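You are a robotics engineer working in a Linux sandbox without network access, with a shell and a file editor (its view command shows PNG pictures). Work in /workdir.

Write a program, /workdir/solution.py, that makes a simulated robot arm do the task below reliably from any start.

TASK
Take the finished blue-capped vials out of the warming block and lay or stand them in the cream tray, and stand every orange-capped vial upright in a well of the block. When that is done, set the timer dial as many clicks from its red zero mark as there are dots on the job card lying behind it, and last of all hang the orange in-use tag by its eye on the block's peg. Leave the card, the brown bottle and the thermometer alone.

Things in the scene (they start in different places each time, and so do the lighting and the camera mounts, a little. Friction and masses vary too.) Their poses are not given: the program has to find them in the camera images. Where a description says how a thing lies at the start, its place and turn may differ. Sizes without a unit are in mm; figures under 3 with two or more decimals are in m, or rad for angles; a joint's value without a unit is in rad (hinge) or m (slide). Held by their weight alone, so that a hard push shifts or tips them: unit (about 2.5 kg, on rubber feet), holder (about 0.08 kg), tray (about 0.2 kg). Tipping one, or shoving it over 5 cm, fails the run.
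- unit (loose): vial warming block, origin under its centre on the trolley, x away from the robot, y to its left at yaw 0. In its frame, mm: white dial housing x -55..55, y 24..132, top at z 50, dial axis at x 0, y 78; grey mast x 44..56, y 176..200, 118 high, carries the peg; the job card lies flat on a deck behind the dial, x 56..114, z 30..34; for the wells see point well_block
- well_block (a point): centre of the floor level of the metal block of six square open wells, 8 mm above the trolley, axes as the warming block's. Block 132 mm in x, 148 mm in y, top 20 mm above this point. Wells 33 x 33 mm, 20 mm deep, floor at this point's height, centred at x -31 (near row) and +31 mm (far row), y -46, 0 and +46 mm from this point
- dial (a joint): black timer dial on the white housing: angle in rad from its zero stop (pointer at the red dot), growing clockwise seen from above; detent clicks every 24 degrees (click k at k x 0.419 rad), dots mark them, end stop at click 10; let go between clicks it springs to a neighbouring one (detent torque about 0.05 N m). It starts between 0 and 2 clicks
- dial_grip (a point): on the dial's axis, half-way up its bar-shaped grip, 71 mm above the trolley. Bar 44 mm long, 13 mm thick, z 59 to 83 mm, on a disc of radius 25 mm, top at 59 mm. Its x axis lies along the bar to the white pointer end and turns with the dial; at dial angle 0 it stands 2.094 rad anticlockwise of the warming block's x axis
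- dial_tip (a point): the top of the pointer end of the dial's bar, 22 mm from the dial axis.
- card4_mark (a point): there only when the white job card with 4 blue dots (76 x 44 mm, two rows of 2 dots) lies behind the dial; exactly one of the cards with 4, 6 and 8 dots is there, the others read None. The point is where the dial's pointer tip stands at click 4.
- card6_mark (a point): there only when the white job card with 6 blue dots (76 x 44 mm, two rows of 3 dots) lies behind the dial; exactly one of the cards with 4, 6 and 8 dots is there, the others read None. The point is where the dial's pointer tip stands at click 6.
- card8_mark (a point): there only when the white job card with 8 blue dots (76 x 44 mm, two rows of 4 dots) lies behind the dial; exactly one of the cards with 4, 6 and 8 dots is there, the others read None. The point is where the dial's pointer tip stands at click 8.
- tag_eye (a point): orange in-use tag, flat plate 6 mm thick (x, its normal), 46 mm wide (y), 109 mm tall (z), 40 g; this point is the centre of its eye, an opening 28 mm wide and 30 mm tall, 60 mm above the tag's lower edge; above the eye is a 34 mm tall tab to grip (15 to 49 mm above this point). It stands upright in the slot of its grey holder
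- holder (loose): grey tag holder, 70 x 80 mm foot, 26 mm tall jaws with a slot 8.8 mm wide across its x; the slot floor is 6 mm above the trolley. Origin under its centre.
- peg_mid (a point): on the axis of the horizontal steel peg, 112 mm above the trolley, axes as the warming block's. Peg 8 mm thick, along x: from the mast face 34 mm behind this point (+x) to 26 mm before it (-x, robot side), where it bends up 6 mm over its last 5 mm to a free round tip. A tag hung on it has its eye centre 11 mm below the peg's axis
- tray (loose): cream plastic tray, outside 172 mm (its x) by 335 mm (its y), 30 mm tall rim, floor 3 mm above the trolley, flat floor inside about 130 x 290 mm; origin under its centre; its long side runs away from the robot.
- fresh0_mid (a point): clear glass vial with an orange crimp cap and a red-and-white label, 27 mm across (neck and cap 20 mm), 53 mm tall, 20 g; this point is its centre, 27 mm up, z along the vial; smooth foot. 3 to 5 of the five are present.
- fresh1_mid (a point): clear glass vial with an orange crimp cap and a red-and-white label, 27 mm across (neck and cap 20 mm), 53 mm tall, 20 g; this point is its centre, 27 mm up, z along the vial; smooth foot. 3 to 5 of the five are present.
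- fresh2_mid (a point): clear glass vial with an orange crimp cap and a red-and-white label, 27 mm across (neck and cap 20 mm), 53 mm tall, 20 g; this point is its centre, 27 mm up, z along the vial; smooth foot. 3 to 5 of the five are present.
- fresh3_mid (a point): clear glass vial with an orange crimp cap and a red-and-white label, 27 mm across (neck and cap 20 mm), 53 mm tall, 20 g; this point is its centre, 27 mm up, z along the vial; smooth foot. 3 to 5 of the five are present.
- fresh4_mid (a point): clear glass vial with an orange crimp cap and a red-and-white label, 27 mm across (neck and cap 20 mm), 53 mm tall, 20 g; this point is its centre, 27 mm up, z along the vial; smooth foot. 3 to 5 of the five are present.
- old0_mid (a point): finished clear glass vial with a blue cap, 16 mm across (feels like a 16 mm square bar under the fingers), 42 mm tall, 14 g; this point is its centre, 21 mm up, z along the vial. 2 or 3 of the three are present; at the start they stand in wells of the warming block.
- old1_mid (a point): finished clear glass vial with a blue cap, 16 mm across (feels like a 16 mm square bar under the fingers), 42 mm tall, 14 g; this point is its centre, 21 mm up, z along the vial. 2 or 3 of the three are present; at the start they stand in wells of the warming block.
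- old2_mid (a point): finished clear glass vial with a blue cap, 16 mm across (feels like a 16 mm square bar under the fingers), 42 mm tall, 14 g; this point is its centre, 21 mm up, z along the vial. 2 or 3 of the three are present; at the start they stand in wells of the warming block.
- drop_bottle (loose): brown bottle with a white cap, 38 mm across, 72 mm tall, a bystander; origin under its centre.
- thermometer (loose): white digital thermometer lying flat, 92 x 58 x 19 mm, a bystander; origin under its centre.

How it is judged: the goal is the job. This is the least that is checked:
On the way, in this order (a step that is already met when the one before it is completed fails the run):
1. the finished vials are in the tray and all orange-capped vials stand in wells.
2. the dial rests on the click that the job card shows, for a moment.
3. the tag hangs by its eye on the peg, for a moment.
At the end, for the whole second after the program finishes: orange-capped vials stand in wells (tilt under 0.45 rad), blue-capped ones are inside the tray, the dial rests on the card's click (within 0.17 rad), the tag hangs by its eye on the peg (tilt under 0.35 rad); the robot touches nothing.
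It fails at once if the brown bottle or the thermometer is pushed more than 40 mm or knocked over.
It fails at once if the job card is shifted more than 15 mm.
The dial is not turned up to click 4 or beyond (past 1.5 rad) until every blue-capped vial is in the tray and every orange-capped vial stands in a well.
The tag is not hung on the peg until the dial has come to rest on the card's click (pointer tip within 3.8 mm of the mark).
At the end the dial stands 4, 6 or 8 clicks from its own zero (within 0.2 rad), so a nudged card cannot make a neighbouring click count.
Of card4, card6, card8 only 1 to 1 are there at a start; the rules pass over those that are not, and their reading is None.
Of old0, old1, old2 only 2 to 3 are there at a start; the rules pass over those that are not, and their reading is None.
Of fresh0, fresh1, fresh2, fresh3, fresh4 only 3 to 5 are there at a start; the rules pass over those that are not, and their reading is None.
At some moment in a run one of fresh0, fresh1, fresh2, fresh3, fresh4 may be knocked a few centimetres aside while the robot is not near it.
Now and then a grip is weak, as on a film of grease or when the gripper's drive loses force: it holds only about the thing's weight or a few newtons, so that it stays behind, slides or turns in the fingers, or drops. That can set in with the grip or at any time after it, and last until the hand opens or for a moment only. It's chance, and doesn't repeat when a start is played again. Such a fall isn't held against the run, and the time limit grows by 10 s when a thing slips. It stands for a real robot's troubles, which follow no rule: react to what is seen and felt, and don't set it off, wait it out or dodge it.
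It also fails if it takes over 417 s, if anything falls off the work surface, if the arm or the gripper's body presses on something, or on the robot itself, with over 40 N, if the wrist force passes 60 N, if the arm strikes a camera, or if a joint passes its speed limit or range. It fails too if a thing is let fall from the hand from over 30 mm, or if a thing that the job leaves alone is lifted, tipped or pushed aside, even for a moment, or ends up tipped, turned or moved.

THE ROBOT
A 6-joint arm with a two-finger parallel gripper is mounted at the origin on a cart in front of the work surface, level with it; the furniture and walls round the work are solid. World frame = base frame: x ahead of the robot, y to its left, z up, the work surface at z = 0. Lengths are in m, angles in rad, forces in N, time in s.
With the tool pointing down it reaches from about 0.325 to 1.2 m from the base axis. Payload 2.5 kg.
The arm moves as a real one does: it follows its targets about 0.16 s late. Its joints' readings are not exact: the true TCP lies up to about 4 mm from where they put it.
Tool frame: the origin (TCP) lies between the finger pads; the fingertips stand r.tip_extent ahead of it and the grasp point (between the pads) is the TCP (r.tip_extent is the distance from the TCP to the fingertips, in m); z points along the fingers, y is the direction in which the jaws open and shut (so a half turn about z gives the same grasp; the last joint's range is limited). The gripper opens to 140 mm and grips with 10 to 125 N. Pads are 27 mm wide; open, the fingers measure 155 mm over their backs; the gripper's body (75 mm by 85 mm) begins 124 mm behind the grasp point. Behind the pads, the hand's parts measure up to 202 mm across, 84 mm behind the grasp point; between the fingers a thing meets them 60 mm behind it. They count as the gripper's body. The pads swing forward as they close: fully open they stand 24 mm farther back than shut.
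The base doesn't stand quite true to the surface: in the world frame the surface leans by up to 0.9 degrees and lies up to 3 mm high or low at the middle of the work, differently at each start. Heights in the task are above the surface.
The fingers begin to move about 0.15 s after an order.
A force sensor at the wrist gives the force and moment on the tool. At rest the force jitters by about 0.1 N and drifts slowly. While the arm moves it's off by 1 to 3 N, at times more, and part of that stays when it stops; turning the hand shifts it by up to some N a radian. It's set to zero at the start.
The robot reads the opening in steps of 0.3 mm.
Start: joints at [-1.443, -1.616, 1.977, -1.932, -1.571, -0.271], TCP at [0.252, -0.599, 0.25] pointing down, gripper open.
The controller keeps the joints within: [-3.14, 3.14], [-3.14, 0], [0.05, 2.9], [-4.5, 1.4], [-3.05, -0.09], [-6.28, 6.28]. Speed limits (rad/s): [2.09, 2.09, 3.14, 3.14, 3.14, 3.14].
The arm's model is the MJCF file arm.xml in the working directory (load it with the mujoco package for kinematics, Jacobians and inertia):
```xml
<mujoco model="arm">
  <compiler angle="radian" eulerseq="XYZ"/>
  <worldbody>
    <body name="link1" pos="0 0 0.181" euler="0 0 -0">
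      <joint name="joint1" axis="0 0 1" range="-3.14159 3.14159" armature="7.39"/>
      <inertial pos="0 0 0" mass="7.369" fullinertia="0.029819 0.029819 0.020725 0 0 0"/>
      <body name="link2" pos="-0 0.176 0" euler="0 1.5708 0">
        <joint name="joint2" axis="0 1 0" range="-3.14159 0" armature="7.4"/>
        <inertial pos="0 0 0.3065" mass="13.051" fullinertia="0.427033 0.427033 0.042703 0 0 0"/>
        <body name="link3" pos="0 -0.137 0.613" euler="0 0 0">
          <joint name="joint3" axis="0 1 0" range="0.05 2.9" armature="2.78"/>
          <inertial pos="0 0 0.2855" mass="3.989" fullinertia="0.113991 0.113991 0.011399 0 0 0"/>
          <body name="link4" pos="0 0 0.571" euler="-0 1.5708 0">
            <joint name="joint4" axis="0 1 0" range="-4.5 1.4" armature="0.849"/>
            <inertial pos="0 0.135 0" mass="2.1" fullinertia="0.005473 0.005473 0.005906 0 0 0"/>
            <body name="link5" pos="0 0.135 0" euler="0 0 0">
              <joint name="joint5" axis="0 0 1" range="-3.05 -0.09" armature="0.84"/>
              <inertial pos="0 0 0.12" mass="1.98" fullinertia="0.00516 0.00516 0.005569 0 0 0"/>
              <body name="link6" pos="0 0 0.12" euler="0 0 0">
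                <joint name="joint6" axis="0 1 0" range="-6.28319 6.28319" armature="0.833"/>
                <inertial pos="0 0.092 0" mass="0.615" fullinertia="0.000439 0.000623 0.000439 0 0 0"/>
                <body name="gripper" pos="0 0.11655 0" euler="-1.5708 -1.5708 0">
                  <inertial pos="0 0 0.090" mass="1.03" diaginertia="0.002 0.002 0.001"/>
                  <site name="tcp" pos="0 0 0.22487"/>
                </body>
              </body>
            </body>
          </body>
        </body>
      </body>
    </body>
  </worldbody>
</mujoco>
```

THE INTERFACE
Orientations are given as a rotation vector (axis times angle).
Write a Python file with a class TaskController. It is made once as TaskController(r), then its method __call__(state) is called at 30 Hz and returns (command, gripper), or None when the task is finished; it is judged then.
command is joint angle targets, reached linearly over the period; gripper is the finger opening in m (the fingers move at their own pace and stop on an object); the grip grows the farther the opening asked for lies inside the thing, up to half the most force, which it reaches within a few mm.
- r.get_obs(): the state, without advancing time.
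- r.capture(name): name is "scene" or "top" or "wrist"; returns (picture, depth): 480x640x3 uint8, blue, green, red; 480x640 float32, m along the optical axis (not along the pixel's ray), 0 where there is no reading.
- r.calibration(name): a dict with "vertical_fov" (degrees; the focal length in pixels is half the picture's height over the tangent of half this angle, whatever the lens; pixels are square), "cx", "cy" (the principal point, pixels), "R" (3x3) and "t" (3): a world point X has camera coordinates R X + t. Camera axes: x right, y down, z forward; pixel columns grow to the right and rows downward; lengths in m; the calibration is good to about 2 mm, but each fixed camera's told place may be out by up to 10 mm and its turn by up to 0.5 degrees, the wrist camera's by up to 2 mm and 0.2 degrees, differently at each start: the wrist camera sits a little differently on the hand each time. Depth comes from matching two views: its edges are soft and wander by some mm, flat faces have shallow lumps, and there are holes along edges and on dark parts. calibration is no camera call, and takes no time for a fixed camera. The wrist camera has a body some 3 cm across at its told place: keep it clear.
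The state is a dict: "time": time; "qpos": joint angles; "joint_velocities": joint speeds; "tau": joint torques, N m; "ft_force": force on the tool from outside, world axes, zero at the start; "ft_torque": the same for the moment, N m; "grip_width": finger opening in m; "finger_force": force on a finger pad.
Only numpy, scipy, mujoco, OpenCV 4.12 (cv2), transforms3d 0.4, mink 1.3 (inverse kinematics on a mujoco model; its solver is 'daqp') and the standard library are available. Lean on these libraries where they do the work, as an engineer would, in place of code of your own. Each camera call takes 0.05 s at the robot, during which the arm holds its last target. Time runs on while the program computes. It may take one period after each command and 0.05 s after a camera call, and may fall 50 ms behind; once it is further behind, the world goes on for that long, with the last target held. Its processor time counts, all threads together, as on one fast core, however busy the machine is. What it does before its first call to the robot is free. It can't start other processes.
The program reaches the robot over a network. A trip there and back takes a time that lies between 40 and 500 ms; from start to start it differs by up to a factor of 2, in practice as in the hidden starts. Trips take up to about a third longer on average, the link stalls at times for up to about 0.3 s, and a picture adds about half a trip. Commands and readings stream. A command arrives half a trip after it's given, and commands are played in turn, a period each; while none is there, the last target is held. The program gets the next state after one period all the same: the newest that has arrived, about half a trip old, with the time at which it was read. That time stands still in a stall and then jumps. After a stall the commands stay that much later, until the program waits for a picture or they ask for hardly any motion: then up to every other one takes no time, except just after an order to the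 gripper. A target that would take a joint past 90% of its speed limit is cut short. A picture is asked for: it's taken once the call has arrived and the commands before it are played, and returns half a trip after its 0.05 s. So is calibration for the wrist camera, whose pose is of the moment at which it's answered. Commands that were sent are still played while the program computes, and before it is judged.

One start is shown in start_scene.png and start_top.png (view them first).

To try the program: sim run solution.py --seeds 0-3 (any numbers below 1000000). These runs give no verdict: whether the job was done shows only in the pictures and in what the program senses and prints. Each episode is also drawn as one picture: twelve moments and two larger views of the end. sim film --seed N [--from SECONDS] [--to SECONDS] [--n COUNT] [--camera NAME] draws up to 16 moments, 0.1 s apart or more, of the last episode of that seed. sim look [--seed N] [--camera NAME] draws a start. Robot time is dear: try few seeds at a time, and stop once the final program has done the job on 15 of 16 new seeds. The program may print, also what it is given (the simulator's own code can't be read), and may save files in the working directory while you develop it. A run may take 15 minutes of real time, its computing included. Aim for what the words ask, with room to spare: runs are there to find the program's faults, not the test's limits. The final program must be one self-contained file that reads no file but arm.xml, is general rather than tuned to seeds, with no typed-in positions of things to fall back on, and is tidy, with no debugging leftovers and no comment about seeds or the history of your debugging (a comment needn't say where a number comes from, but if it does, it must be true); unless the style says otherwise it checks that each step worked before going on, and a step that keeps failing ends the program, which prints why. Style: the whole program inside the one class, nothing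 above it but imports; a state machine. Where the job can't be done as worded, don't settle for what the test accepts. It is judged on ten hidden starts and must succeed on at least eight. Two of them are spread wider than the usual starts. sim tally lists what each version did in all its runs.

View /workdir/start_scene.png

View /workdir/start_top.png

```bash
cd /workdir; ls -la; cat arm.xml | head -5; sim --help; sim run --help; sim film --help; sim look --help; nproc; python -V
```

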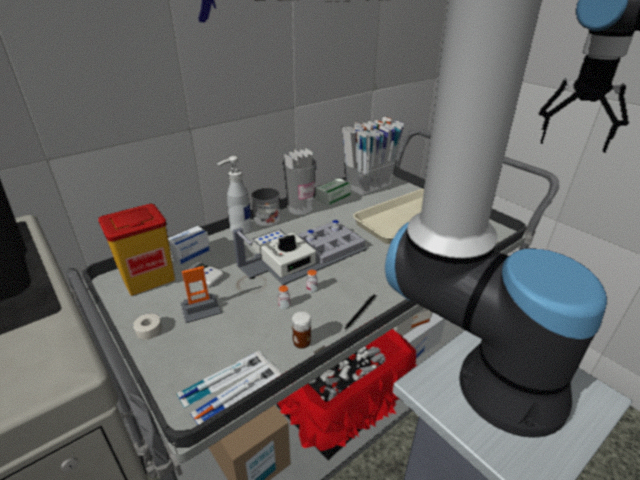

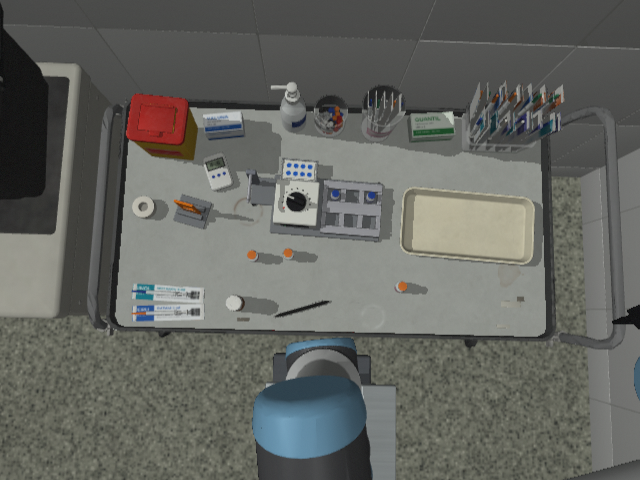

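```text
total 932
drwxr-xr-x  3 agent agent   4096 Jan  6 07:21 .
drwxr-xr-x 23 root  root    4096 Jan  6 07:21 ..
-rw-r--r--  1 agent agent   1916 Jan  1  1970 arm.xml
drwxr-xr-x  2 agent agent   4096 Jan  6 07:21 pics
-rw-r--r--  1 agent agent 537557 Jan  1  1970 start_scene.png
-rw-r--r--  1 agent agent 395089 Jan  1  1970 start_top.png
<mujoco model="arm">
  <compiler angle="radian" eulerseq="XYZ"/>
  <worldbody>
    <body name="link1" pos="0 0 0.181" euler="0 0 -0">
      <joint name="joint1" axis="0 0 1" range="-3.14159 3.14159" armature="7.39"/>
usage: sim [-h] {run,look,film,tally} ...

positional arguments:
  {run,look,film,tally}

options:
  -h, --help            show this help message and exit
usage: sim run [-h] [--seeds SEEDS] [--film] program

positional arguments:
  program

options:
  -h, --help     show this help message and exit
  --seeds SEEDS
  --film
usage: sim film [-h] [--seed SEED] [--from START] [--to STOP] [--n N]
                [--camera CAMERA]

options:
  -h, --help       show this help message and exit
  --seed SEED
  --from START
  --to STOP
  --n N
  --camera CAMERA
usage: sim look [-h] [--seed SEED] [--camera CAMERA]

options:
  -h, --help       show this help message and exit
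  --seed SEED
  --camera CAMERA
4
Python 3.13.15
```

```bash
cd /workdir; for s in 1 2 3 4 5 6; do sim look --seed $s --camera top; done; sim look --seed 1 --camera wrist; ls pics; sim tally
```

```text
picture: /workdir/pics/look_1.png
picture: /workdir/pics/look_2.png
picture: /workdir/pics/look_3.png
picture: /workdir/pics/look_4.png
picture: /workdir/pics/look_5.png
picture: /workdir/pics/look_6.png
picture: /workdir/pics/look_7.png
look_1.png
look_2.png
look_3.png
look_4.png
look_5.png
look_6.png
look_7.png
no runs yet
```

```bash
cd /workdir; python -c "
import cv2,numpy as np
im=[cv2.imread(f'pics/look_{i}.png') for i in range(1,7)]
print(im[0].shape)
cv2.imwrite('m.png',np.vstack([np.hstack(im[i:i+2]) for i in (0,2,4)]))"
```

View /workdir/m.png

View /workdir/pics/look_7.png

```text
(480, 640, 3)
```

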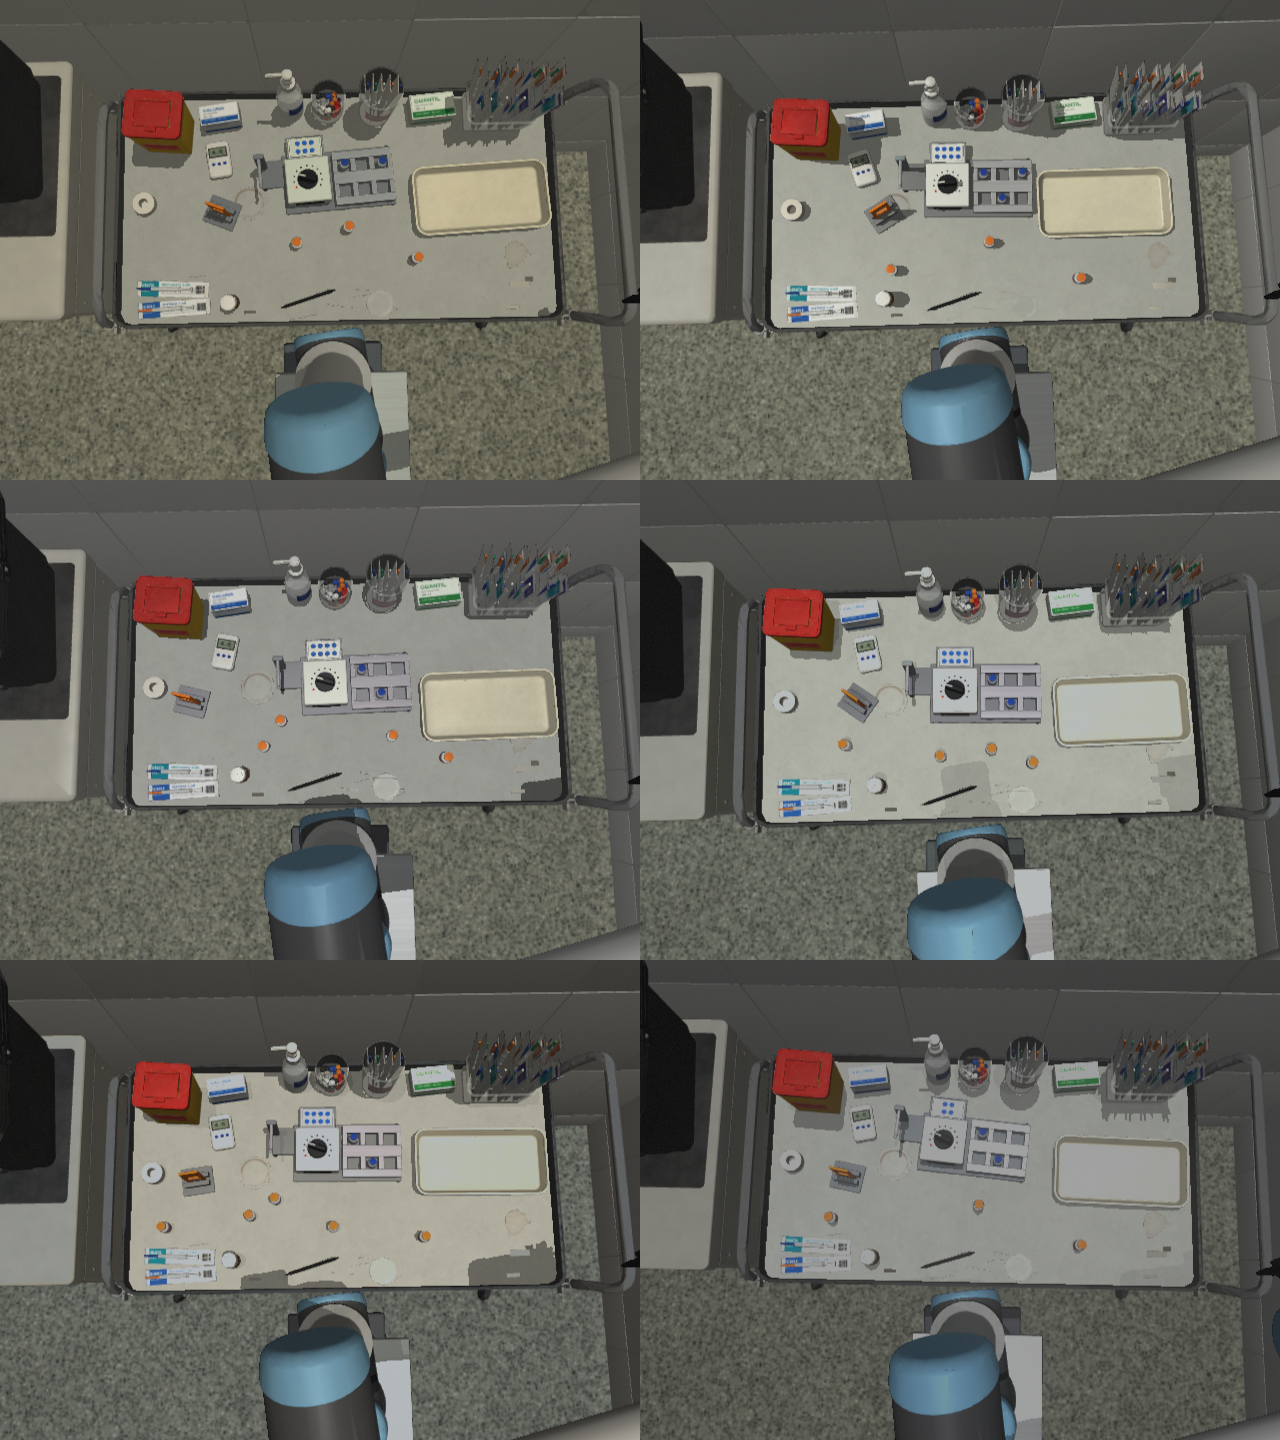

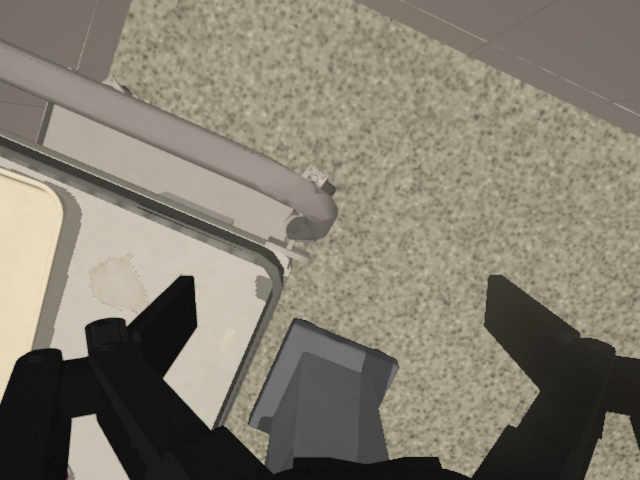

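```bash
cd /workdir; mkdir -p d; cat > probe0.py <<'E'
import numpy as np, mujoco, pickle, time
class TaskController:
    def __init__(s,r):
        s.r=r; s.n=0
        s.m=mujoco.MjModel.from_xml_path('arm.xml'); s.d=mujoco.MjData(s.m)
    def __call__(s,st):
        r=s.r
        print(st, r.tip_extent, [a for a in dir(r) if a[0]!='_'])
        s.d.qpos[:]=st['qpos']; mujoco.mj_kinematics(s.m,s.d)
        p=s.d.site_xpos[0]; R=s.d.site_xmat[0].reshape(3,3); print(p,R)
        o={}
        for c in ('top','scene','wrist'):
            k=r.calibration(c); o[c]=(r.capture(c),k); print(c,k, -np.array(k['R']).T@k['t'], r.get_obs()['time'])
        Rc=np.array(k['R']).T; pc=-Rc@k['t']
        print('hand-eye',R.T@(pc-p),R.T@Rc)
        pickle.dump(o,open('d/p0.pkl','wb'))
        return None
E
sim run probe0.py --seeds 0; ls d pics
```

```text
seed 0: ran (3.0 s)
  peaks (forces smoothed over 0.04 s; joint_speed as a share of its limit): {'wrist_N': 0.05, 'joint_speed': 0.0}
  printed:
    {'time': 0.0, 'qpos': array([-1.44300247, -1.61630113,  1.97740464, -1.93189911, -1.57080121,
           -0.2710063 ]), 'joint_velocities': array([ 0.00139426, -0.00103835, -0.00329595, -0.00072947, -0.00272499,
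            0.00012324]), 'tau': array([-2.90214574e-01, -3.96638768e+01, -4.48544556e+01, -4.30681440e+00,
           -1.77437950e-02,  5.75247857e-03]), 'ft_force': array([0., 0., 0.]), 'ft_torque': array([-3.27308889e-05, -4.60534064e-04,  2.78581845e-04]), 'finger_force': 0.0, 'grip_width': 0.139855} 0.019 ['PlanningError', 'calibration', 'capture', 'get_obs', 'tip_extent']
    [ 0.25239688 -0.59900651  0.25020444] [[ 3.88316324e-01 -9.21526143e-01 -9.25492941e-06]
     [-9.21526143e-01 -3.88316324e-01  5.96088281e-06]
     [-9.08694951e-06  6.21395130e-06 -1.00000000e+00]]
    top {'vertical_fov': 46.14826062814546, 'cx': 320.44555319539546, 'cy': 232.03878786196555, 'R': array([[-2.10807856e-04, -9.99978315e-01, -6.58215240e-03],
           [-9.90297356e-01,  1.12344277e-03, -1.38960008e-01],
           [ 1.38964389e-01,  6.48899426e-03, -9.90276119e-01]]), 't': array([0.06754365, 0.52113304, 1.33888172])} [0.33003403 0.05826873 1.39872382] 0.3167
    scene {'vertical_fov': 59.77634935884192, 'cx': 316.87543491479016, 'cy': 243.54469780763424, 'R': array([[-0.66164359, -0.7492317 , -0.02965834],
           [-0.41352072,  0.39760232, -0.8190928 ],
           [ 0.62548251, -0.52968316, -0.57289386]]), 't': array([0.34261255, 0.25836421, 0.77471006])} [-0.15104124  0.56432085  0.66561221] 0.8083
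    wrist {'vertical_fov': 57.55129839426075, 'cx': 321.00164949016016, 'cy': 241.1981038050148, 'R': array([[-9.21671192e-01, -3.87971503e-01, -5.71442797e-04],
           [-3.78144468e-01,  8.97994573e-01,  2.24972238e-01],
           [-8.67696648e-02,  2.07566519e-01, -9.74365006e-01]]), 't': array([0.01216603, 0.60418863, 0.60501974])} [ 0.29218103 -0.66341988  0.45359135] 1.5417
    hand-eye [ 0.07480559 -0.01164811 -0.20338767] [[-3.74081366e-04 -9.74367190e-01 -2.24963197e-01]
     [ 9.99999763e-01 -2.34540282e-04 -6.47007704e-04]
     [ 5.77660146e-04 -2.24963386e-01  9.74367047e-01]]
1 run
d:
p0.pkl

pics:
look_1.png
look_2.png
look_3.png
look_4.png
look_5.png
look_6.png
look_7.png
```

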